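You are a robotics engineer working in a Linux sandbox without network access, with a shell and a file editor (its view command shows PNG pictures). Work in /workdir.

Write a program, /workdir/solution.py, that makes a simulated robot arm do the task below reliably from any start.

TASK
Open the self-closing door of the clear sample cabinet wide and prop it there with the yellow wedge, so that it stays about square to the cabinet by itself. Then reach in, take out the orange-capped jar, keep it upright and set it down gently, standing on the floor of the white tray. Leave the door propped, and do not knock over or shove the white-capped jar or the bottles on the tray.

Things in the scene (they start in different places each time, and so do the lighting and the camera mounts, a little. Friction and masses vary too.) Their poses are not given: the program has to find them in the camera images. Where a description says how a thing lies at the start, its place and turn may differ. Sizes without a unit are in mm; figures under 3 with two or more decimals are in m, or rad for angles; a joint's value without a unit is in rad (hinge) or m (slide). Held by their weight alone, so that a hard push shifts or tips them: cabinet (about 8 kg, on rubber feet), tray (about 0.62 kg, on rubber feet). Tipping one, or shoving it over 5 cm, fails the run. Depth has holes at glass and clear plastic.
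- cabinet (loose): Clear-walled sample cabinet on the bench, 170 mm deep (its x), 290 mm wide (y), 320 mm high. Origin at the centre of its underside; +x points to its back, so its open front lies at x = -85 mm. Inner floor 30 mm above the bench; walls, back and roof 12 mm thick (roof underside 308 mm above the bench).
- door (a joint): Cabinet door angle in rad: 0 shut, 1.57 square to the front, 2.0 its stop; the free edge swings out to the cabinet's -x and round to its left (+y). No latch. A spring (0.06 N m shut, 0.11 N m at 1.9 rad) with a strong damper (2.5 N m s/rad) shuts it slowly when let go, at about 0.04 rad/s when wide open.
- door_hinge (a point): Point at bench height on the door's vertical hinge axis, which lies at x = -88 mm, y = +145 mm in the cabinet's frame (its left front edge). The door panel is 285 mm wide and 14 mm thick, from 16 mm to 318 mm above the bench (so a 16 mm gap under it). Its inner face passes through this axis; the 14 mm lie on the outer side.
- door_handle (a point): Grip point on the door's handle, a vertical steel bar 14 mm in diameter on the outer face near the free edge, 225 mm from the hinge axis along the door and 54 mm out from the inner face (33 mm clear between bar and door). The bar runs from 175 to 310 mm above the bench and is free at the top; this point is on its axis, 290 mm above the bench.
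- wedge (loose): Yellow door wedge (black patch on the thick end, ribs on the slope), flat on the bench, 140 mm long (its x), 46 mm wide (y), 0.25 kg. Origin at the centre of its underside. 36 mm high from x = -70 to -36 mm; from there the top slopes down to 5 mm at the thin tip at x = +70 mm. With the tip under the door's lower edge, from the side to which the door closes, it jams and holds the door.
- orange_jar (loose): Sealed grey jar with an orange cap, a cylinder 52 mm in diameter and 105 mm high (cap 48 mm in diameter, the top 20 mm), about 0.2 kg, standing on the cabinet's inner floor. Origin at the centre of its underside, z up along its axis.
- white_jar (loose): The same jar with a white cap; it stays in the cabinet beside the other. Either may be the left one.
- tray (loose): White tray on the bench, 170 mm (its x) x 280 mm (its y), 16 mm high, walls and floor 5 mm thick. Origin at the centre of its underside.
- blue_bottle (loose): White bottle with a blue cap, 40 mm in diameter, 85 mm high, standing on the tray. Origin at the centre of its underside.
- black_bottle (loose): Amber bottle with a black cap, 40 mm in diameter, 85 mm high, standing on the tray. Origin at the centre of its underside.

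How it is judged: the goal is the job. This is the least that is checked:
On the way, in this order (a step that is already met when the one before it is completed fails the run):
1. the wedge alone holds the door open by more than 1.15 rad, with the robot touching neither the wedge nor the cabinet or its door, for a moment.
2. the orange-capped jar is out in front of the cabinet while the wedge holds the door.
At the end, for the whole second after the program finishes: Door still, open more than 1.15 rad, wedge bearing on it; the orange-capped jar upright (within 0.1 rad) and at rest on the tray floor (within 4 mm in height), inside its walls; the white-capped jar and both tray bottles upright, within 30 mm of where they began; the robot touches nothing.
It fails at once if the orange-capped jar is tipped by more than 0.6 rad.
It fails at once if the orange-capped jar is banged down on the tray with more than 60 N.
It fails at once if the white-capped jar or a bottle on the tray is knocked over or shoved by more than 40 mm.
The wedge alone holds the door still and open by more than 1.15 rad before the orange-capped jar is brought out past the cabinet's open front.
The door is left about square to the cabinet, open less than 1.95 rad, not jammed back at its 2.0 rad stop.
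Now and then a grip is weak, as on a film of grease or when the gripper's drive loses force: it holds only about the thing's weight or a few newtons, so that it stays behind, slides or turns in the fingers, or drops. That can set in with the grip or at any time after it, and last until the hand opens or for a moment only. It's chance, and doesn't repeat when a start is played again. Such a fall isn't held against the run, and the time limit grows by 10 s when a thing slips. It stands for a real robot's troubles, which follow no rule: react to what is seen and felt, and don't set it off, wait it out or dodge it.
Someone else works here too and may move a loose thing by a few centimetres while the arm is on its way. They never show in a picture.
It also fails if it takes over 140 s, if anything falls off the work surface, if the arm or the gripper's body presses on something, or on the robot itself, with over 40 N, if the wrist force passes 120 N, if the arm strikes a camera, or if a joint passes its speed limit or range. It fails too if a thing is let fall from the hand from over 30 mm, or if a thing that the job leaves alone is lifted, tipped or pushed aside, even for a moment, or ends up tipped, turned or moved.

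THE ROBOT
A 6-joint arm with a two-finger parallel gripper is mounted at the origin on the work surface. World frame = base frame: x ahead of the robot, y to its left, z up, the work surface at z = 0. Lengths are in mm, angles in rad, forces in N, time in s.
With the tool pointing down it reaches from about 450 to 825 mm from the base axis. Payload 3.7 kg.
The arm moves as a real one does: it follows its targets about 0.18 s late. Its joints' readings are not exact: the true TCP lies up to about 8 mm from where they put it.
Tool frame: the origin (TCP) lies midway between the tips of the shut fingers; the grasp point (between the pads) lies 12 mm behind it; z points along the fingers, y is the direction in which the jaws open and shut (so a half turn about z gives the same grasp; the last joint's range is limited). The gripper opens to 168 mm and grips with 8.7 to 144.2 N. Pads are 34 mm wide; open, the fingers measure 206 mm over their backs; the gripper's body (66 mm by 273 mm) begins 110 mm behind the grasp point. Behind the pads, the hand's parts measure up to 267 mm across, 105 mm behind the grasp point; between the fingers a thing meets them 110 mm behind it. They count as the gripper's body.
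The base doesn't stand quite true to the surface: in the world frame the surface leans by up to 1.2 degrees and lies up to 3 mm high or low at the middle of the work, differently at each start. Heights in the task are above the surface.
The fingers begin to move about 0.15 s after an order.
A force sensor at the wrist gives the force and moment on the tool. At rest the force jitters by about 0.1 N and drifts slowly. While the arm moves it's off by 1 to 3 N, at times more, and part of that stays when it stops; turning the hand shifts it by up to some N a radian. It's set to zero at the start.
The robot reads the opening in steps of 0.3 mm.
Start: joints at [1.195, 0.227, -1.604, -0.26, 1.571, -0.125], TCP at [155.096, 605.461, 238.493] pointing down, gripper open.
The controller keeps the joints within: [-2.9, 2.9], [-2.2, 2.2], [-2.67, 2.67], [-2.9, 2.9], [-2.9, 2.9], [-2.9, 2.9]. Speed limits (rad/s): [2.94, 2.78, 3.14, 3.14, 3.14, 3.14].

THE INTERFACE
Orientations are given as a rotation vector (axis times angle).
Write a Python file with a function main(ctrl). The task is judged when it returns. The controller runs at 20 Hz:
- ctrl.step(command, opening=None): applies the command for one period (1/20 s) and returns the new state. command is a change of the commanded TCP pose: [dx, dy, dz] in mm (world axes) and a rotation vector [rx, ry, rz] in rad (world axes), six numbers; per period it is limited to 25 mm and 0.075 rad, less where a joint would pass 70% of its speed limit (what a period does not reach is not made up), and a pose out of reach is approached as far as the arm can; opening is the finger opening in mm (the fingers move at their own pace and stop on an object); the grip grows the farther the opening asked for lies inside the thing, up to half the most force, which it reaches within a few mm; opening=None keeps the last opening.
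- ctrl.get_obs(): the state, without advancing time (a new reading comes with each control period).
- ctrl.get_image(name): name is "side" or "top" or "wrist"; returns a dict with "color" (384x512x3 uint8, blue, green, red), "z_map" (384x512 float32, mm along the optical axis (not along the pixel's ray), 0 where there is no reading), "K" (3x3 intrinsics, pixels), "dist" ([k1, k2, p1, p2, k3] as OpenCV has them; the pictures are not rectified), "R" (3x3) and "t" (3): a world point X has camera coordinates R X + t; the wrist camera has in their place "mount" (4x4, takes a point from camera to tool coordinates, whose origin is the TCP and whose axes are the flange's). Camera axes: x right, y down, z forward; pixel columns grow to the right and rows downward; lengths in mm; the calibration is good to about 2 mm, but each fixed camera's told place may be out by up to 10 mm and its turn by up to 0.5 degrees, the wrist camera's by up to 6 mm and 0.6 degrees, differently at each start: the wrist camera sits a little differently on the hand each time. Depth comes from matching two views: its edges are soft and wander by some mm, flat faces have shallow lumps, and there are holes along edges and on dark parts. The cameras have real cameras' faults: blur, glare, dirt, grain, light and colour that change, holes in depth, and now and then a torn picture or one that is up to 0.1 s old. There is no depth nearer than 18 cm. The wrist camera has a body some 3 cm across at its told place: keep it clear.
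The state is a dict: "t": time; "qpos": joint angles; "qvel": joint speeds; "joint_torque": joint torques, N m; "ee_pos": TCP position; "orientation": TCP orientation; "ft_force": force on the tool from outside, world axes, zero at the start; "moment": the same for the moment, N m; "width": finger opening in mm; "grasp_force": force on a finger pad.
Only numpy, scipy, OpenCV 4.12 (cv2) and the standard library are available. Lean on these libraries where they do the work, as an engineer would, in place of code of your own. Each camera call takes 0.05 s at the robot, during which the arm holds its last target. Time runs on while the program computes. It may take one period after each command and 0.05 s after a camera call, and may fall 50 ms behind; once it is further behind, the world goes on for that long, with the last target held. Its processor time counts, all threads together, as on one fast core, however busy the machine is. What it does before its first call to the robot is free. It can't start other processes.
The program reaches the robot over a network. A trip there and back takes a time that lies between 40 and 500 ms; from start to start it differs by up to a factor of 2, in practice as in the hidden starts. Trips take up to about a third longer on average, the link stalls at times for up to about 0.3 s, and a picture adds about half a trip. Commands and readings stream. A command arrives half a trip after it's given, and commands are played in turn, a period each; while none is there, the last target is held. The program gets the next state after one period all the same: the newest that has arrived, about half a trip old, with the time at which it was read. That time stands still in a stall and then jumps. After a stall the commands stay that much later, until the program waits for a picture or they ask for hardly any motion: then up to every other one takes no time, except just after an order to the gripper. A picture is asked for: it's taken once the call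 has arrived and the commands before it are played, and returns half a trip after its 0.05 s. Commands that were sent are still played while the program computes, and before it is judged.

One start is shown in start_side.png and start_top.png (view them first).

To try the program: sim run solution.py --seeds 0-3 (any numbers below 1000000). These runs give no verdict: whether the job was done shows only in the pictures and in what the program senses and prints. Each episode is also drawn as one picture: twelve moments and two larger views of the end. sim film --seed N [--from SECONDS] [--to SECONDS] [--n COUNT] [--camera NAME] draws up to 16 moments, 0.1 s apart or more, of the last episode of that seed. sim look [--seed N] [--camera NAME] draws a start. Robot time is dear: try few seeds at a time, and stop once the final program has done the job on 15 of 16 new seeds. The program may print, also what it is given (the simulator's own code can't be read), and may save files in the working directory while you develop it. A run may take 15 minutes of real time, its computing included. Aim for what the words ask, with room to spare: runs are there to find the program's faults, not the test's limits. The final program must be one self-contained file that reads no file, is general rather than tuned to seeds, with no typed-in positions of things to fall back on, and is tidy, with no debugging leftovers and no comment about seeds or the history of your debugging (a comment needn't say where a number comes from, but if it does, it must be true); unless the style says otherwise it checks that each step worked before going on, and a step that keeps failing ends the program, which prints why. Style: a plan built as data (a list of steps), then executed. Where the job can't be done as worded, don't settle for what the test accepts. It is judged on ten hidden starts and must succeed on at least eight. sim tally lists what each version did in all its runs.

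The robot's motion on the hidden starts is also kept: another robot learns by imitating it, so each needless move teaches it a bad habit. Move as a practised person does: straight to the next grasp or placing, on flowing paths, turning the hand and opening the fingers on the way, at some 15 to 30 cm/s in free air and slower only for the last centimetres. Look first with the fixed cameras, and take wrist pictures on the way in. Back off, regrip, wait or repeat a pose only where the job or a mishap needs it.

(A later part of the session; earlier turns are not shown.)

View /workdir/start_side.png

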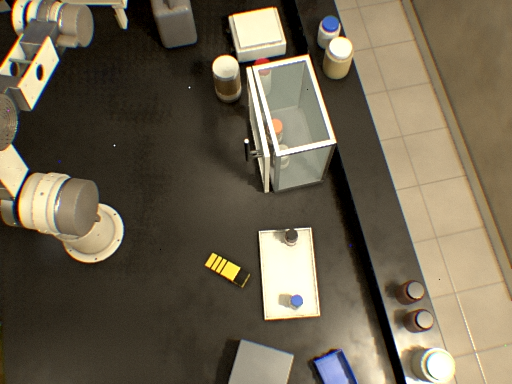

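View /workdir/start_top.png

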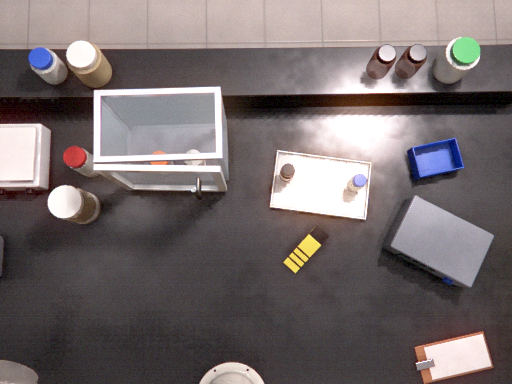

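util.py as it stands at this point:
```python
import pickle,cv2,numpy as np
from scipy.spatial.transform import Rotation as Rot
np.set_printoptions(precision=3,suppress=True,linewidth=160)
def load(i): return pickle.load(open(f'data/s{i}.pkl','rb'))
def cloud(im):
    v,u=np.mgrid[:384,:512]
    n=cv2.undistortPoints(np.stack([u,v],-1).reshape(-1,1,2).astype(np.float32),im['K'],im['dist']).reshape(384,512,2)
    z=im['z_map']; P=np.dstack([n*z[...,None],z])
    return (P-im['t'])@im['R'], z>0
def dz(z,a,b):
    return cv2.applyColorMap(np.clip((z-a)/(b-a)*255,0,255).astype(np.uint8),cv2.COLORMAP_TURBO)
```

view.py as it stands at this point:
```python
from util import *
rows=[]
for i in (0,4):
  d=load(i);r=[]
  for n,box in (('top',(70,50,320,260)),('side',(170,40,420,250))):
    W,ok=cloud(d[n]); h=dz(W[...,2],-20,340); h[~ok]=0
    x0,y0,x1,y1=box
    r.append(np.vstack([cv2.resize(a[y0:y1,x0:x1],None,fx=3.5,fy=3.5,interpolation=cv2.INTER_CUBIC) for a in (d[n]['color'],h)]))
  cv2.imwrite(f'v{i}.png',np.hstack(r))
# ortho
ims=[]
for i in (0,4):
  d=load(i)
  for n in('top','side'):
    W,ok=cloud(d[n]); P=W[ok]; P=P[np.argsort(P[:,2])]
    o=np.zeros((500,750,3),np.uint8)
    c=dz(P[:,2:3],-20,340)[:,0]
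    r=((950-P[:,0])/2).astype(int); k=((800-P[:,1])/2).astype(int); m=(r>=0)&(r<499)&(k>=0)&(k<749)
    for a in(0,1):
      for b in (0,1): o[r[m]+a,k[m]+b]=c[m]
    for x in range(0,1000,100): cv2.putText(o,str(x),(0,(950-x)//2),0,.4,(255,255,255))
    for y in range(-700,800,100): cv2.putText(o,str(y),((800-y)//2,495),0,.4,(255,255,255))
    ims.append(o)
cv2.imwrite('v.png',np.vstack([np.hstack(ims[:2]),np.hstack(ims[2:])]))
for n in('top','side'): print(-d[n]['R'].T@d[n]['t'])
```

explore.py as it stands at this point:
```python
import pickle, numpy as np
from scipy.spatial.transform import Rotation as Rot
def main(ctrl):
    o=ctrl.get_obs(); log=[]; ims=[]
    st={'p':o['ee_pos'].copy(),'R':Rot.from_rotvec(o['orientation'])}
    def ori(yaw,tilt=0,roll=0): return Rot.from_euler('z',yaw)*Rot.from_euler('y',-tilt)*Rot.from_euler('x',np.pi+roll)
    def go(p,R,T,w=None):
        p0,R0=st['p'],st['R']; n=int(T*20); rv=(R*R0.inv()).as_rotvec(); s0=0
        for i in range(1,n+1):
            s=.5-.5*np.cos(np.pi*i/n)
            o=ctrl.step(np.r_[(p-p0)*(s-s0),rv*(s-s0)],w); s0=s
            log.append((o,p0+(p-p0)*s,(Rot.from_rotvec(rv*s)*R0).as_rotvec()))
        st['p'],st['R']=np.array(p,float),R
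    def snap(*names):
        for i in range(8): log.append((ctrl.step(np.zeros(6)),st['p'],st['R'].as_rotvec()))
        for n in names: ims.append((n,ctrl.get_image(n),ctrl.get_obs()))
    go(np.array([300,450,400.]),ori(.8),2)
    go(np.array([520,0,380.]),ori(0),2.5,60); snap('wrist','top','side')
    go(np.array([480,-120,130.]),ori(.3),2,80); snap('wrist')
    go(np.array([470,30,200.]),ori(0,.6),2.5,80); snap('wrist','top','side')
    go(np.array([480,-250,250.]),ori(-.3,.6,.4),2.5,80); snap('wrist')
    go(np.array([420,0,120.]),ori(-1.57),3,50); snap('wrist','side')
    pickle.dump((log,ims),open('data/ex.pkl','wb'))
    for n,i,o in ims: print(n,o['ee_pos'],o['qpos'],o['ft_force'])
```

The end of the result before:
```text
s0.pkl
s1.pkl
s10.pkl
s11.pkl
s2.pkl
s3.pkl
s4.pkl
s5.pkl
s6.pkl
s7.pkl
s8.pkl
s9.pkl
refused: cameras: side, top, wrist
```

```bash
cd /workdir; python3 - <<'E'
s=open('explore.py').read()
s=s.replace("    go(np.array([420,0,120.]),ori(-1.57),3,50); snap('wrist','side')\n","    pickle.dump((log,ims),open('data/ex.pkl','wb'))\n    go(np.array([380,0,150.]),ori(0),2.5,14); snap('wrist')\n    pickle.dump((log,ims),open('data/ex.pkl','wb'))\n    go(np.array([360,100,120.]),ori(-1.57),3,50); snap('wrist','side','top')\n")
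open('explore.py','w').write(s)
E
sim run explore.py --seeds 0; cat > view.py <<'E'
from util import *
log,ims=pickle.load(open('data/ex.pkl','rb'))
a=[i['color'] for n,i,o in ims]
while len(a)%4: a.append(a[0]*0)
cv2.imwrite('v.png',np.vstack([np.hstack(a[i:i+4]) for i in range(0,len(a),4)]))
for o,p,r in log[::8]: print(round(o['t'],2),o['qpos'],o['ee_pos']-p,o['ft_force'],o['width'])
E
python3 view.py
```

View /workdir/v.png

```text
seed 0: ran (25.99 s)
  peaks (forces smoothed over 0.04 s; joint_speed as a share of its limit): {'wrist_N': 5.03, 'joint_speed': 0.29}
  printed:
    wrist [5.19983938e+02 3.93735400e-01 3.80638008e+02] [-0.14963496 -0.11404929 -1.52542419  0.15806926  1.57049981 -0.15017666] [ 0.28274725 -0.60075936 -0.22102768]
    top [5.20065182e+02 1.59291371e-01 3.80531152e+02] [-0.15016367 -0.1136869  -1.52530231  0.15801642  1.57066624 -0.15018161] [ 0.07202934 -0.44136091 -0.06374111]
    side [5.20076359e+02 1.86646770e-01 3.80517690e+02] [-0.15018962 -0.11365411 -1.5252982   0.15801152  1.57080046 -0.15018551] [ 0.19874972 -0.63064664 -0.11943032]
    wrist [ 480.24450463 -119.7202206   130.8175551 ] [-0.40299395  0.00365214 -2.22951539 -0.66391643  1.57146627 -0.70323717] [ 0.07892493 -0.19217062 -0.12171167]
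    wrist [513.13113311  29.76526732 221.03409098] [-0.14267529 -0.07823204 -2.67272937 -1.57961962  1.64881612 -0.12083452] [ 0.54621146 -0.48275047 -0.04848461]
    top [513.29998583  29.91612999 221.08020751] [-0.14228512 -0.07773914 -2.67220609 -1.57967155  1.64874173 -0.12079822] [ 0.5257774  -0.2322035  -0.03834754]
    side [513.33502425  29.92268114 221.10838338] [-0.14226601 -0.07769656 -2.6721121  -1.57967073  1.64874757 -0.12079838] [ 0.54554562 -0.26502677  0.34548076]
    wrist [ 523.67615604 -249.83376104  271.28487147] [-0.92256201 -0.11178996 -2.24691908 -0.77513218  2.21657471 -0.68537259] [ 0.24692304 -0.22148776  0.29059998]
    wrist [ 4.23624967e+02 -2.94069166e-01  1.71286333e+02] [-0.18232601 -0.29389887 -2.29691386 -0.39332732  1.56607833 -0.18175551] [ 0.39109027 -0.38731353 -0.11495149]
    wrist [403.64988547  99.88298577 141.26167778] [ 0.02375676 -0.30305318 -2.44210571 -0.57163992  1.60994698  1.59387238] [-0.45629453 -0.98434841  0.12867346]
    side [403.62589731  99.93405493 141.23880635] [ 0.02385985 -0.3030265  -2.44214569 -0.57167363  1.60997822  1.59389728] [-0.25440924 -1.1823067  -0.23893068]
    top [403.62356217  99.93577136 141.23596388] [ 0.02386347 -0.30302336 -2.44214925 -0.57167458  1.60997918  1.59389546] [-0.29767981 -1.06744437 -0.200291  ]
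seed 0 drawn, picture: /workdir/pics/film_14_0.png
1 run
0.0 [ 1.195  0.227 -1.604 -0.26   1.571 -0.125] [-0.223  0.239 -0.25 ] [0. 0. 0.] 167.929
0.33 [ 1.195  0.227 -1.604 -0.259  1.571 -0.125] [-17.253  18.46  -19.234] [-0.415  0.351 -0.08 ] 167.929
0.72 [ 1.16   0.178 -1.606 -0.214  1.571 -0.103] [-39.521  43.058 -43.341] [-0.882 -0.105 -0.661] 167.929
1.12 [ 1.077  0.083 -1.589 -0.102  1.571 -0.056] [-47.863  51.729 -53.241] [-0.202  0.783 -0.297] 167.929
1.52 [ 0.967  0.001 -1.523  0.046  1.571 -0.007] [-37.398  40.721 -41.294] [-0.339  0.387  0.389] 167.929
1.93 [ 0.874 -0.035 -1.436  0.167  1.571  0.026] [-13.08   14.839 -13.944] [ 1.458 -0.05   0.073] 167.929
2.33 [ 0.839 -0.04  -1.398  0.213  1.571  0.038] [-17.387  35.28    1.185] [-0.137  0.623 -0.891] 166.39399999999998
2.73 [ 0.777 -0.09  -1.446  0.214  1.571  0.032] [-41.74   85.689   4.411] [ 0.222  1.211 -1.29 ] 107.14299999999999
3.12 [ 0.608 -0.191 -1.541  0.218  1.571  0.002] [-56.308 116.439   6.467] [ 0.085  0.404 -0.624] 60.479
3.52 [ 0.364 -0.261 -1.609  0.22   1.571 -0.057] [-58.607 120.673   6.836] [ 0.793  0.408 -1.053] 59.864999999999995
3.92 [ 0.103 -0.246 -1.615  0.201  1.571 -0.119] [-45.247  90.72    4.922] [-0.109 -0.227 -0.724] 59.864999999999995
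4.32 [-0.072 -0.173 -1.57   0.174  1.571 -0.145] [-22.042  41.862   2.277] [ 0.645 -0.858 -0.293] 59.864999999999995
4.72 [-0.145 -0.118 -1.529  0.159  1.57  -0.15 ] [-1.616  2.941  0.263] [ 0.897 -1.025 -0.178] 59.864999999999995
6.43 [-0.15  -0.114 -1.525  0.158  1.571 -0.15 ] [ 3.056  9.024 18.96 ] [ 0.102 -0.479 -0.308] 59.864999999999995
6.83 [-0.166 -0.127 -1.588  0.108  1.571 -0.186] [10.158 29.397 61.293] [ 0.749 -0.39   0.696] 79.82000000000001
7.23 [-0.221 -0.155 -1.78  -0.056  1.571 -0.306] [13.827 39.763 83.727] [ 0.612  0.901 -0.143] 80.127
7.63 [-0.298 -0.142 -2.004 -0.295  1.571 -0.474] [12.389 34.793 74.734] [-0.046 -0.234 -0.525] 80.127
8.03 [-0.366 -0.067 -2.161 -0.525  1.571 -0.621] [ 5.972 17.14  37.35 ] [ 0.284 -0.303 -1.3  ] 80.127
8.43 [-0.401 -0.001 -2.226 -0.654  1.571 -0.697] [0.06  1.139 2.75 ] [-0.184 -0.926 -0.676] 80.127
9.28 [-0.403  0.004 -2.23  -0.664  1.571 -0.703] [ 0.59  -6.93  -2.764] [ 0.273 -0.252  0.161] 80.127
9.68 [-0.401 -0.018 -2.26  -0.694  1.584 -0.688] [  1.495 -24.997 -11.384] [ 0.393 -0.974  0.508] 80.127
10.07 [-0.389 -0.079 -2.347 -0.782  1.619 -0.641] [  2.884 -41.496 -18.996] [ 0.781 -0.04  -0.564] 80.127
10.47 [-0.36  -0.174 -2.504 -0.968  1.67  -0.539] [  3.443 -45.583 -20.285] [ 0.966 -0.242  0.323] 80.127
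10.88 [-0.305 -0.218 -2.659 -1.228  1.701 -0.395] [  5.207 -38.346 -15.291] [-0.744 -0.514 -0.257] 80.127
11.28 [-0.218 -0.161 -2.673 -1.415  1.686 -0.24 ] [ 28.195 -22.079   5.143] [-0.076 -0.378  0.333] 80.127
11.68 [-0.155 -0.095 -2.673 -1.55   1.657 -0.141] [40.923 -3.299 18.883] [ 0.513 -0.604  0.939] 80.127
13.39 [-0.142 -0.078 -2.672 -1.58   1.649 -0.121] [43.11   6.773 19.934] [ 0.752 -0.372  0.275] 80.127
13.79 [-0.163 -0.085 -2.672 -1.57   1.665 -0.134] [42.176 38.882 13.957] [ 0.062 -0.284  0.46 ] 80.127
14.18 [-0.286 -0.135 -2.669 -1.503  1.758 -0.212] [41.111 65.6    9.072] [0.131 0.213 0.605] 80.127
14.59 [-0.491 -0.201 -2.627 -1.341  1.912 -0.348] [40.871 75.75   7.316] [ 0.647  0.973 -0.81 ] 80.127
14.99 [-0.691 -0.22  -2.521 -1.128  2.054 -0.491] [41.057 66.226  9.819] [-0.29  -0.699  0.524] 80.127
15.38 [-0.832 -0.179 -2.386 -0.935  2.152 -0.603] [41.563 42.34  14.253] [ 0.207 -1.693  0.463] 80.127
15.79 [-0.908 -0.127 -2.276 -0.807  2.205 -0.67 ] [42.798  8.821 19.903] [ 0.747 -0.743  0.023] 80.127
16.63 [-0.923 -0.112 -2.247 -0.775  2.217 -0.685] [44.523 -2.192 22.125] [ 0.281 -0.444  0.312] 80.127
17.03 [-0.92  -0.115 -2.248 -0.773  2.211 -0.684] [ 54.262 -27.751  31.845] [ 0.312 -1.454  1.203] 64.47
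17.43 [-0.867 -0.169 -2.28  -0.749  2.138 -0.658] [ 64.86  -53.012  42.46 ] [-0.021 -1.416 -0.491] 14.428999999999998
17.82 [-0.75  -0.257 -2.327 -0.697  1.998 -0.592] [ 70.967 -67.325  48.618] [ 0.848 -0.875  0.536] 14.122
18.23 [-0.57  -0.329 -2.358 -0.614  1.825 -0.476] [ 69.995 -64.12   47.741] [-0.137 -1.779  0.038] 14.122
18.62 [-0.38  -0.345 -2.351 -0.515  1.68  -0.339] [ 62.091 -45.665  39.915] [-0.104  0.722  0.007] 14.122
19.03 [-0.231 -0.315 -2.317 -0.427  1.592 -0.223] [ 49.295 -14.025  27.362] [ 0.271  0.133 -0.084] 14.122
19.88 [-0.182 -0.294 -2.297 -0.393  1.566 -0.182] [43.632 -0.304 21.286] [ 0.338 -0.368 -0.063] 14.122
20.28 [-0.182 -0.294 -2.297 -0.393  1.566 -0.179] [44.711 -5.448 22.876] [ 0.234 -0.705  0.08 ] 17.499000000000002
20.68 [-0.173 -0.294 -2.302 -0.397  1.569 -0.096] [ 46.263 -13.934  25.052] [ 0.855 -0.809 -0.618] 50.041
21.08 [-0.151 -0.298 -2.318 -0.409  1.577  0.12 ] [ 47.545 -20.091  26.952] [ 0.844 -1.343  0.035] 50.041
21.48 [-0.118 -0.303 -2.343 -0.433  1.589  0.437] [ 48.109 -22.791  27.777] [ 0.084 -0.91  -0.123] 50.041
21.88 [-0.077 -0.308 -2.374 -0.469  1.6    0.8  ] [ 47.877 -21.579  27.428] [ 0.414 -1.123  0.402] 50.041
22.28 [-0.034 -0.309 -2.405 -0.511  1.607  1.15 ] [ 46.903 -16.657  26.034] [-0.057 -0.857 -0.09 ] 50.041
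22.68 [ 0.001 -0.307 -2.428 -0.547  1.609  1.424] [45.558 -8.869 24.279] [-0.352 -1.385 -0.003] 50.041
23.07 [ 0.021 -0.304 -2.44  -0.568  1.61   1.57 ] [44.011 -1.335 21.94 ] [-0.34  -1.609  0.409] 50.041
```

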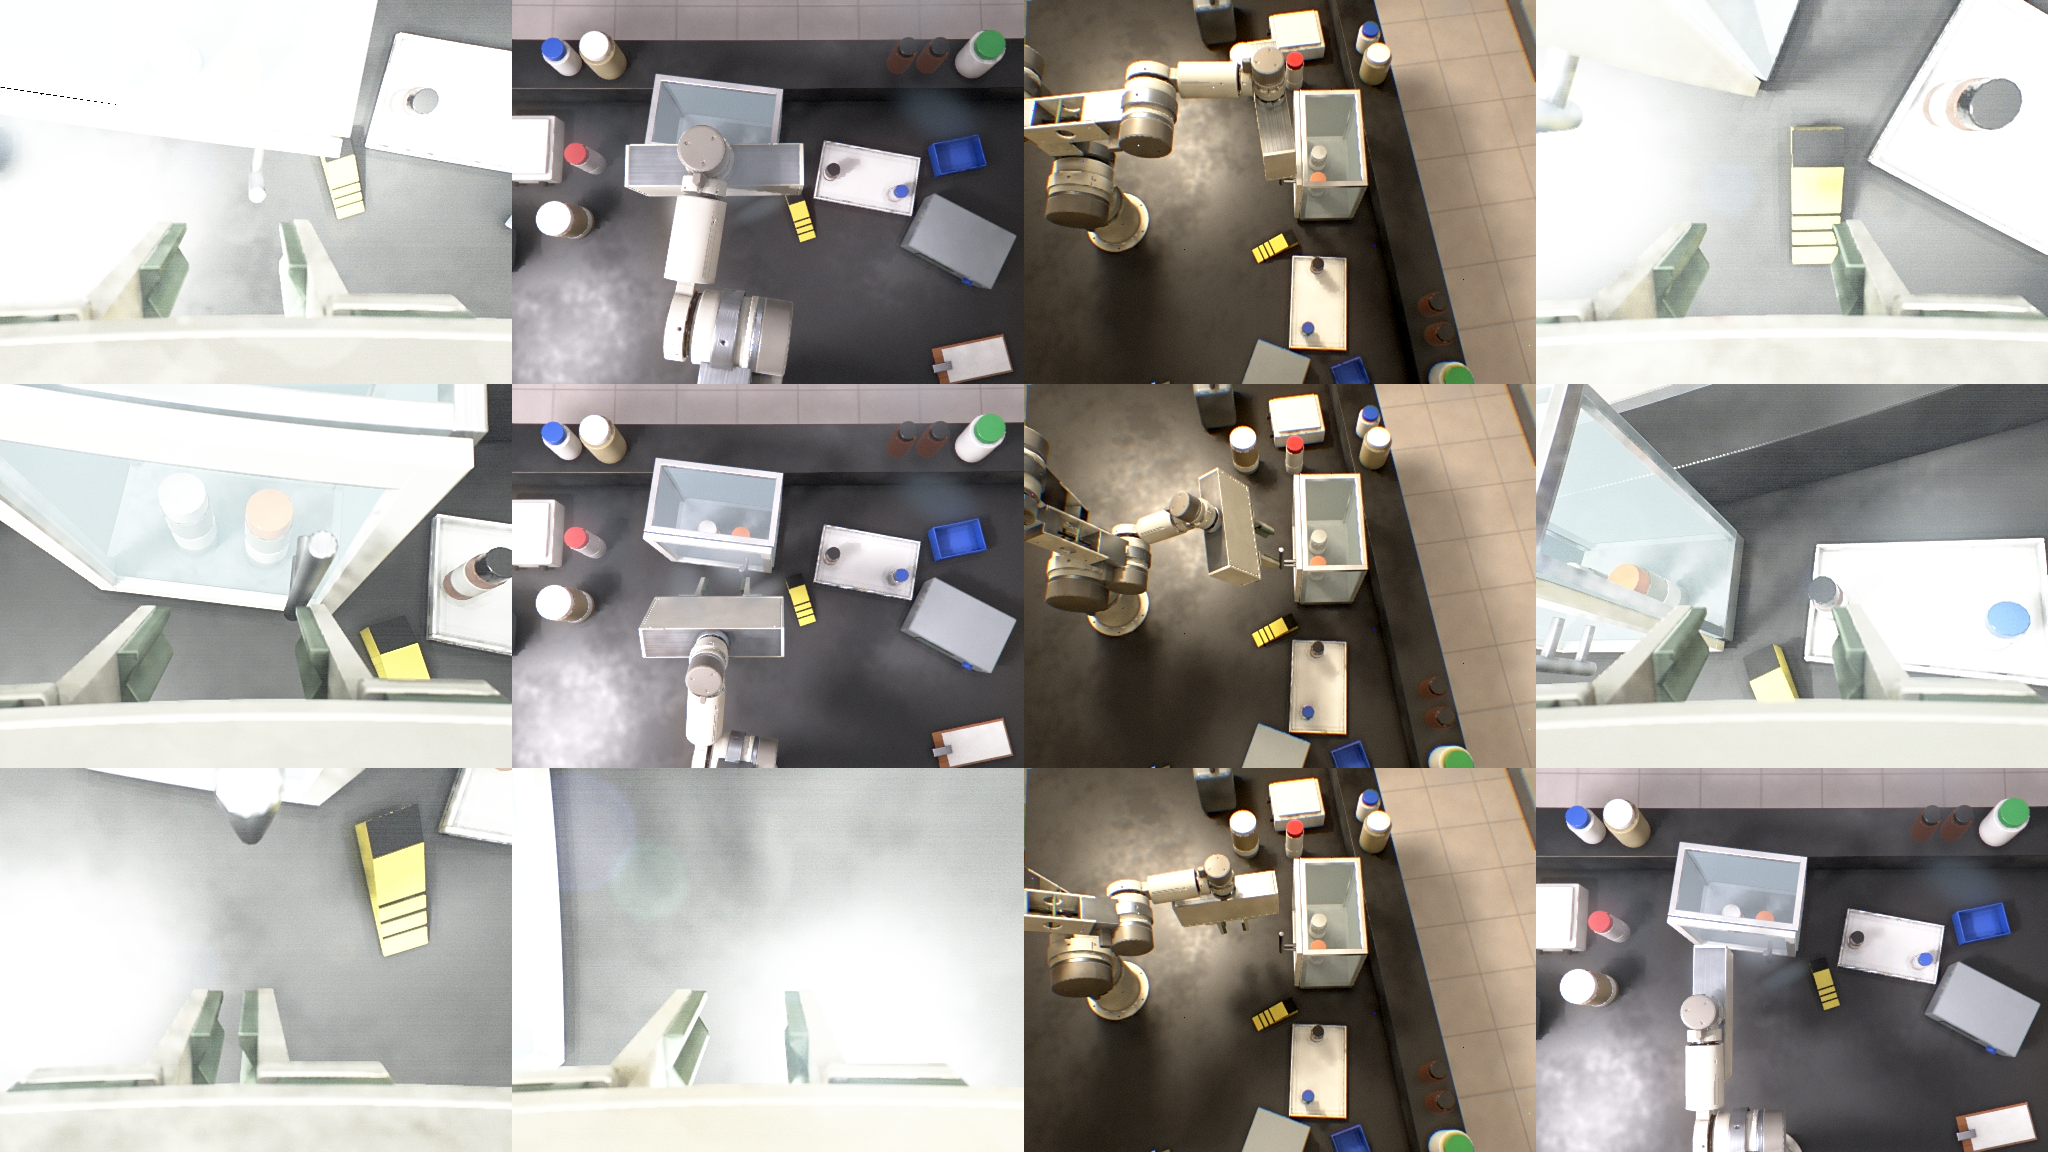

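```bash
cd /workdir; cat > kin.py <<'E'
from util import *
from scipy.optimize import least_squares
log,ims=pickle.load(open('data/ex.pkl','rb'))
Q=np.array([o['qpos'] for o,_,_ in log]);P=np.array([o['ee_pos'] for o,_,_ in log]);R=Rot.from_rotvec([o['orientation'] for o,_,_ in log])
# orientation: Rz(q1) Ry(q2) Ry(-q3) Ry(q4) R?(q5) Rz(q6)
import itertools
def chain(Q,s5,s6):
    e=lambda a,q:Rot.from_euler(a,q[:,None])
    R1=e('z',Q[:,0]);R2=R1*e('y',Q[:,1]);R3=R2*e('y',-Q[:,2]);R4=R3*e('y',Q[:,3]-np.pi/2)
    R5=R4*e('x',s5*(Q[:,4]-np.pi/2));R6=R5*Rot.from_euler('x',np.pi)*e('z',s6*Q[:,5])
    return R1,R2,R3,R4,R5,R6
for s5,s6 in itertools.product((1,-1),(1,-1)):
    print(s5,s6,(chain(Q,s5,s6)[-1].inv()*R).magnitude().max())
best=min(itertools.product((1,-1),(1,-1)),key=lambda s:(chain(Q,*s)[-1].inv()*R).magnitude().max())
M=[r.as_matrix() for r in chain(Q,*best)]
cols=[np.tile([0,0,1.],(len(Q),1)),M[0][:,:,0],M[0][:,:,1],M[1][:,:,0],M[1][:,:,2],M[2][:,:,0],M[2][:,:,2],M[3][:,:,0],M[3][:,:,2],M[4][:,:,1],M[5][:,:,2],M[5][:,:,0],M[5][:,:,1]]
A=np.stack(cols,-1).reshape(-1,len(cols)); x=np.linalg.lstsq(A,P.ravel(),rcond=None)[0]
print(x,np.abs(A@x-P.ravel()).max())
E
python3 kin.py; cat > view.py <<'E'
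from util import *
log,ims=pickle.load(open('data/ex.pkl','rb'))
a=[]
for n,i,o in ims:
    if n!='wrist': continue
    T=np.eye(4);T[:3,:3]=Rot.from_rotvec(o['orientation']).as_matrix();T[:3,3]=o['ee_pos'];T=T@i['mount']
    i['R']=T[:3,:3].T;i['t']=-i['R']@T[:3,3]
    W,ok=cloud(i);h=dz(W[...,2],-20,340);h[~ok]=0;a.append(h)
    Pt=(W[ok]-o['ee_pos'])@Rot.from_rotvec(o['orientation']).as_matrix()
    f=Pt[(Pt[:,2]<5)&(np.abs(Pt[:,0])<25)&(np.abs(Pt[:,1])<70)]
    for s in(1,-1):
      g=f[f[:,1]*s>0]
      if len(g): print(o['width'],s,np.percentile(g,[2,50,98],axis=0).T.round(1).tolist())
cv2.imwrite('v.png',np.vstack([np.hstack(a[i:i+3]) for i in range(0,len(a),3)]))
E
python3 view.py
```

View /workdir/v.png

```text
1 1 1.218727048908084e-15
1 -1 3.1401145176777714
-1 1 1.2915851666686282
-1 -1 3.140115628206067
[309.58   0.    78.    -0.   334.6    0.   325.74 230.16  -0.     0.   313.39  -0.    -0.  ] 1.1084466677857563e-12
59.864999999999995 1 [[-17.6, 12.2, 13.8], [33.1, 38.2, 53.3], [-58.4, -37.8, -3.3]]
59.864999999999995 -1 [[-18.1, 5.1, 13.2], [-48.1, -31.4, -27.0], [-58.4, -37.5, -4.5]]
80.127 1 [[-19.0, 11.6, 13.4], [42.8, 46.7, 62.1], [-58.6, -36.3, -1.2]]
80.127 -1 [[-18.9, 4.7, 13.0], [-56.9, -41.2, -37.1], [-58.6, -36.0, -3.5]]
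80.127 1 [[-17.5, 12.1, 23.0], [40.3, 46.3, 62.0], [-58.1, -33.4, 1.3]]
80.127 -1 [[-19.0, 4.3, 12.7], [-56.9, -41.0, -37.1], [-58.7, -35.6, -3.7]]
80.127 1 [[-18.9, 11.7, 13.3], [42.8, 46.6, 62.8], [-58.6, -37.0, -3.2]]
80.127 -1 [[-18.6, 4.6, 12.8], [-56.3, -41.2, -37.1], [-58.9, -34.8, -5.6]]
14.122 1 [[-14.9, 12.3, 13.8], [8.5, 17.8, 29.0], [-57.3, -37.9, -2.8]]
14.122 -1 [[-18.7, 11.5, 13.1], [-25.0, -8.6, -4.7], [-58.8, -38.0, -2.4]]
50.041 1 [[-18.4, 12.0, 13.9], [27.8, 34.1, 47.1], [-58.0, -37.9, -4.0]]
50.041 -1 [[-19.0, 8.7, 13.3], [-44.7, -26.2, -22.4], [-58.8, -36.5, -3.5]]
```

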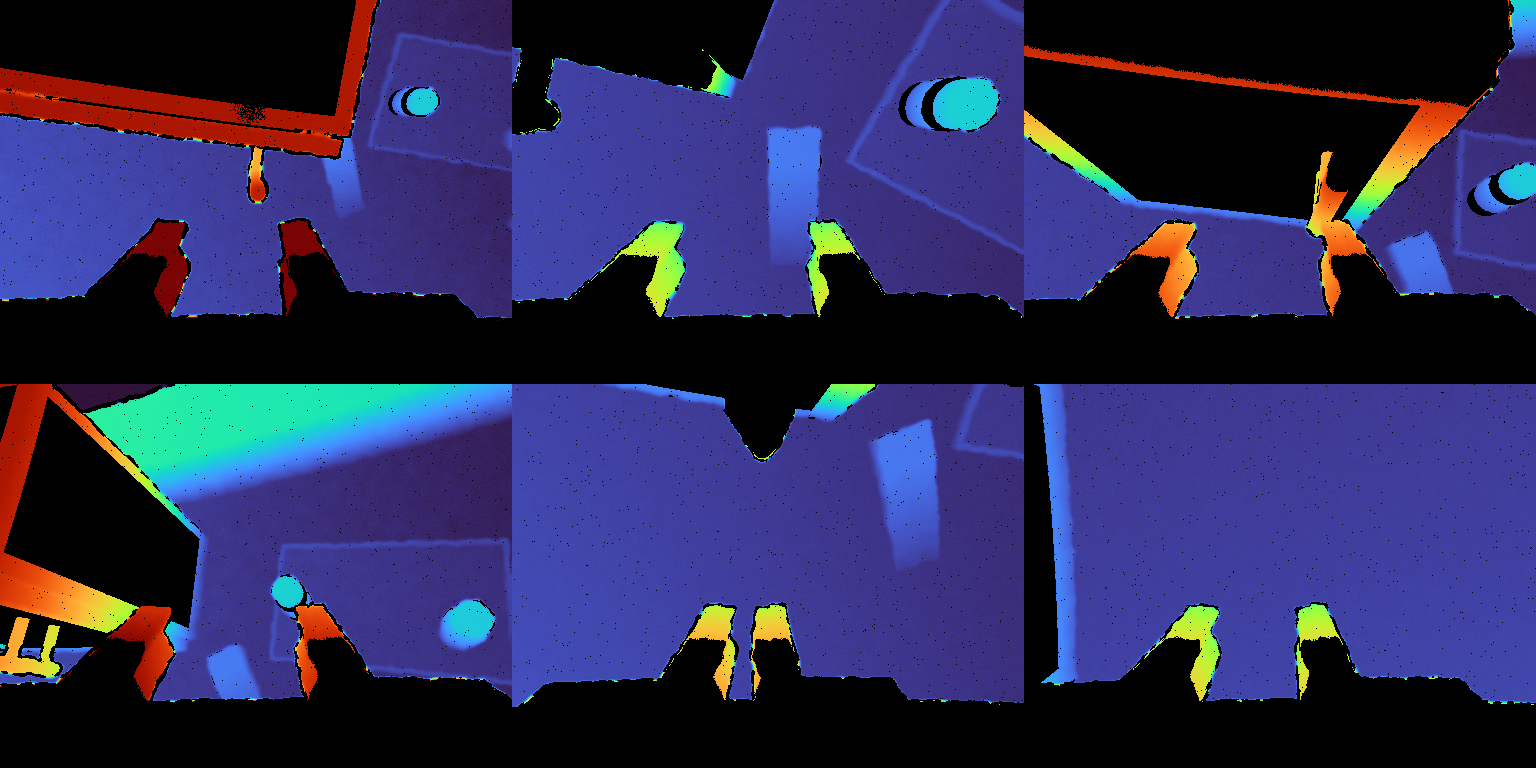

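```bash
cd /workdir; cat > p1.py <<'E'
from util import *
from scipy.optimize import least_squares
def plane(P):
    P=P[np.abs(P[:,2])<45][::23]; A=np.c_[P[:,:2],np.ones(len(P))]; k=np.ones(len(P),bool)
    for tol in (20,10,6,4,4):
        c=np.linalg.lstsq(A[k],P[k,2],rcond=None)[0]; k=np.abs(A@c-P[:,2])<tol
    return c
def level(im):
    W,ok=cloud(im); c=plane(W[ok]); n=np.r_[-c[:2],1];n/=np.linalg.norm(n)
    R=Rot.align_vectors([[0,0,1]],[n])[0].as_matrix()
    im=dict(im); im['t']=im['t']+im['R']@np.array([0,0,c[2]]); im['R']=im['R']@R.T
    return im,c
def rot2(a): return np.array([[np.cos(a),-np.sin(a)],[np.sin(a),np.cos(a)]])
def segd(P,S):
    a=S[:,0];d=S[:,1]-a; t=np.clip(((P[:,None]-a)*d).sum(-1)/(d*d).sum(-1),0,1)
    return np.linalg.norm(P[:,None]-a-t[...,None]*d,axis=-1).min(1)
def cabsegs(x):
    c=np.array([[-78,-138],[78,-138],[78,138],[-78,138.]]); S=[[c[i],c[i-1]] for i in range(4)]
    S.append(np.array([-88,145])+np.array([[-7,-7],[-7,-278]])@rot2(-x[3]).T)
    return np.array(S)@rot2(x[2]).T+x[:2]
def ortho(im,x,z,ex=(-150,110),ey=(-170,170),s=1):
    gx,gy=np.meshgrid(np.arange(ex[1],ex[0],-s),np.arange(ey[1],ey[0],-s),indexing='ij')
    P=np.c_[np.stack([gx,gy],-1).reshape(-1,2)@rot2(x[2]).T+x[:2],np.full(gx.size,z)]
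    uv=cv2.projectPoints(P,cv2.Rodrigues(im['R'])[0],im['t'],im['K'],im['dist'])[0].reshape(*gx.shape,2).astype(np.float32)
    return cv2.remap(im['color'],uv,None,cv2.INTER_CUBIC)
if __name__=='__main__':
  out=[];hm=[]
  for i in range(12):
    d=load(i);row=[]
    for n in('top','side'):
        im,c=level(d[n]);W,ok=cloud(im)
        P=W[ok&(np.abs(W[...,2]-318)<12)&(W[...,0]>450)&(W[...,1]<450)][:,:2]
        x0=np.r_[np.median(P,0),0,0.03]
        for fs in (20,4): x0=least_squares(lambda x:segd(P,cabsegs(x)),x0,loss='cauchy',f_scale=fs,x_scale=[1,1,.01,.01]).x
        print(i,n,np.degrees(c[:2]),c[2].round(1),x0,np.median(W[ok&(np.abs(W[...,2]-318)<25)&(W[...,0]>450)][:,2]).round(1))
        o=ortho(im,x0,135.)
        for y in(-100,-50,0,50,100): cv2.line(o,(170-y,0),(170-y,260),(0,255,0) if y==0 else (0,120,0))
        for x in(-85,-50,0): cv2.line(o,(0,110-x),(340,110-x),(0,120,0))
        row.append(o)
        if n=='top':
            h=dz(W[...,2],-8,40);h[~ok]=0;hm.append(cv2.resize(h[100:290,200:460],None,fx=2,fy=2))
    out.append(np.hstack(row))
  cv2.imwrite('v.png',np.vstack([np.hstack(out[i:i+3]) for i in range(0,12,3)]))
  cv2.imwrite('v0.png',np.vstack([np.hstack(hm[i:i+3]) for i in range(0,12,3)]))
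E
python3 p1.py
```

View /workdir/v.png

View /workdir/v0.png

```text
0 top [-0.146  0.678] 12.5 [692.575  51.163  -0.126   0.012] 315.9
0 side [-0.391  0.823] 0.9 [678.438  53.47   -0.132  -0.009] 317.3
1 top [-1.128  0.306] 7.6 [694.567  94.47    0.001   0.054] 316.7
1 side [-1.078 -0.183] 8.8 [701.987  72.215  -0.011   0.022] 314.5
2 top [0.417 0.859] 3.4 [709.326 169.661  -0.098   0.03 ] 317.2
2 side [0.606 0.906] -2.7 [713.644 174.58   -0.108  -0.01 ] 315.7
3 top [-0.093  0.982] -5.8 [691.505 122.252  -0.055   0.03 ] 317.5
3 side [0.139 1.234] 8.3 [686.979 124.613  -0.06   -0.004] 314.8
4 top [-0.713 -0.091] -1.2 [677.897 194.478  -0.115   0.078] 317.2
4 side [-0.877 -0.067] 13.6 [710.09  155.589  -0.915   0.468] 313.2
5 top [ 1.065 -0.04 ] -8.5 [676.933 103.606   0.024   0.051] 317.1
5 side [ 1.321 -0.141] -18.0 [681.361 103.939   0.019   0.035] 315.0
6 top [0.922 0.85 ] -11.4 [694.128 195.231  -0.071   0.001] 318.2
6 side [0.554 0.983] -5.6 [687.914 202.144  -0.07   -0.001] 316.6
7 top [-0.414 -0.244] 4.9 [698.823  79.889   0.082   0.024] 317.1
7 side [-0.488 -0.377] 7.9 [693.332  69.874   0.067  -0.004] 315.8
8 top [-0.758 -0.093] 12.9 [655.265  13.089   0.093   0.063] 317.0
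8 side [-0.352  0.115] 11.2 [667.519  18.731   0.075   0.047] 316.0
9 top [-0.712 -0.496] 7.5 [691.399 144.906   0.065  -0.   ] 317.5
9 side [-0.895 -0.063] 1.5 [672.837 153.179   0.07   -0.005] 316.5
10 top [-0.89   0.797] 12.0 [685.385 111.956  -0.094  -0.001] 316.2
10 side [-0.906  0.733] 10.3 [678.399 124.704  -0.086  -0.008] 315.8
11 top [ 0.199 -0.501] -11.9 [681.764 151.069  -0.117   0.   ] 318.5
11 side [ 0.492 -0.298] 3.9 [690.327 147.386  -0.151  -0.113] 316.0
```

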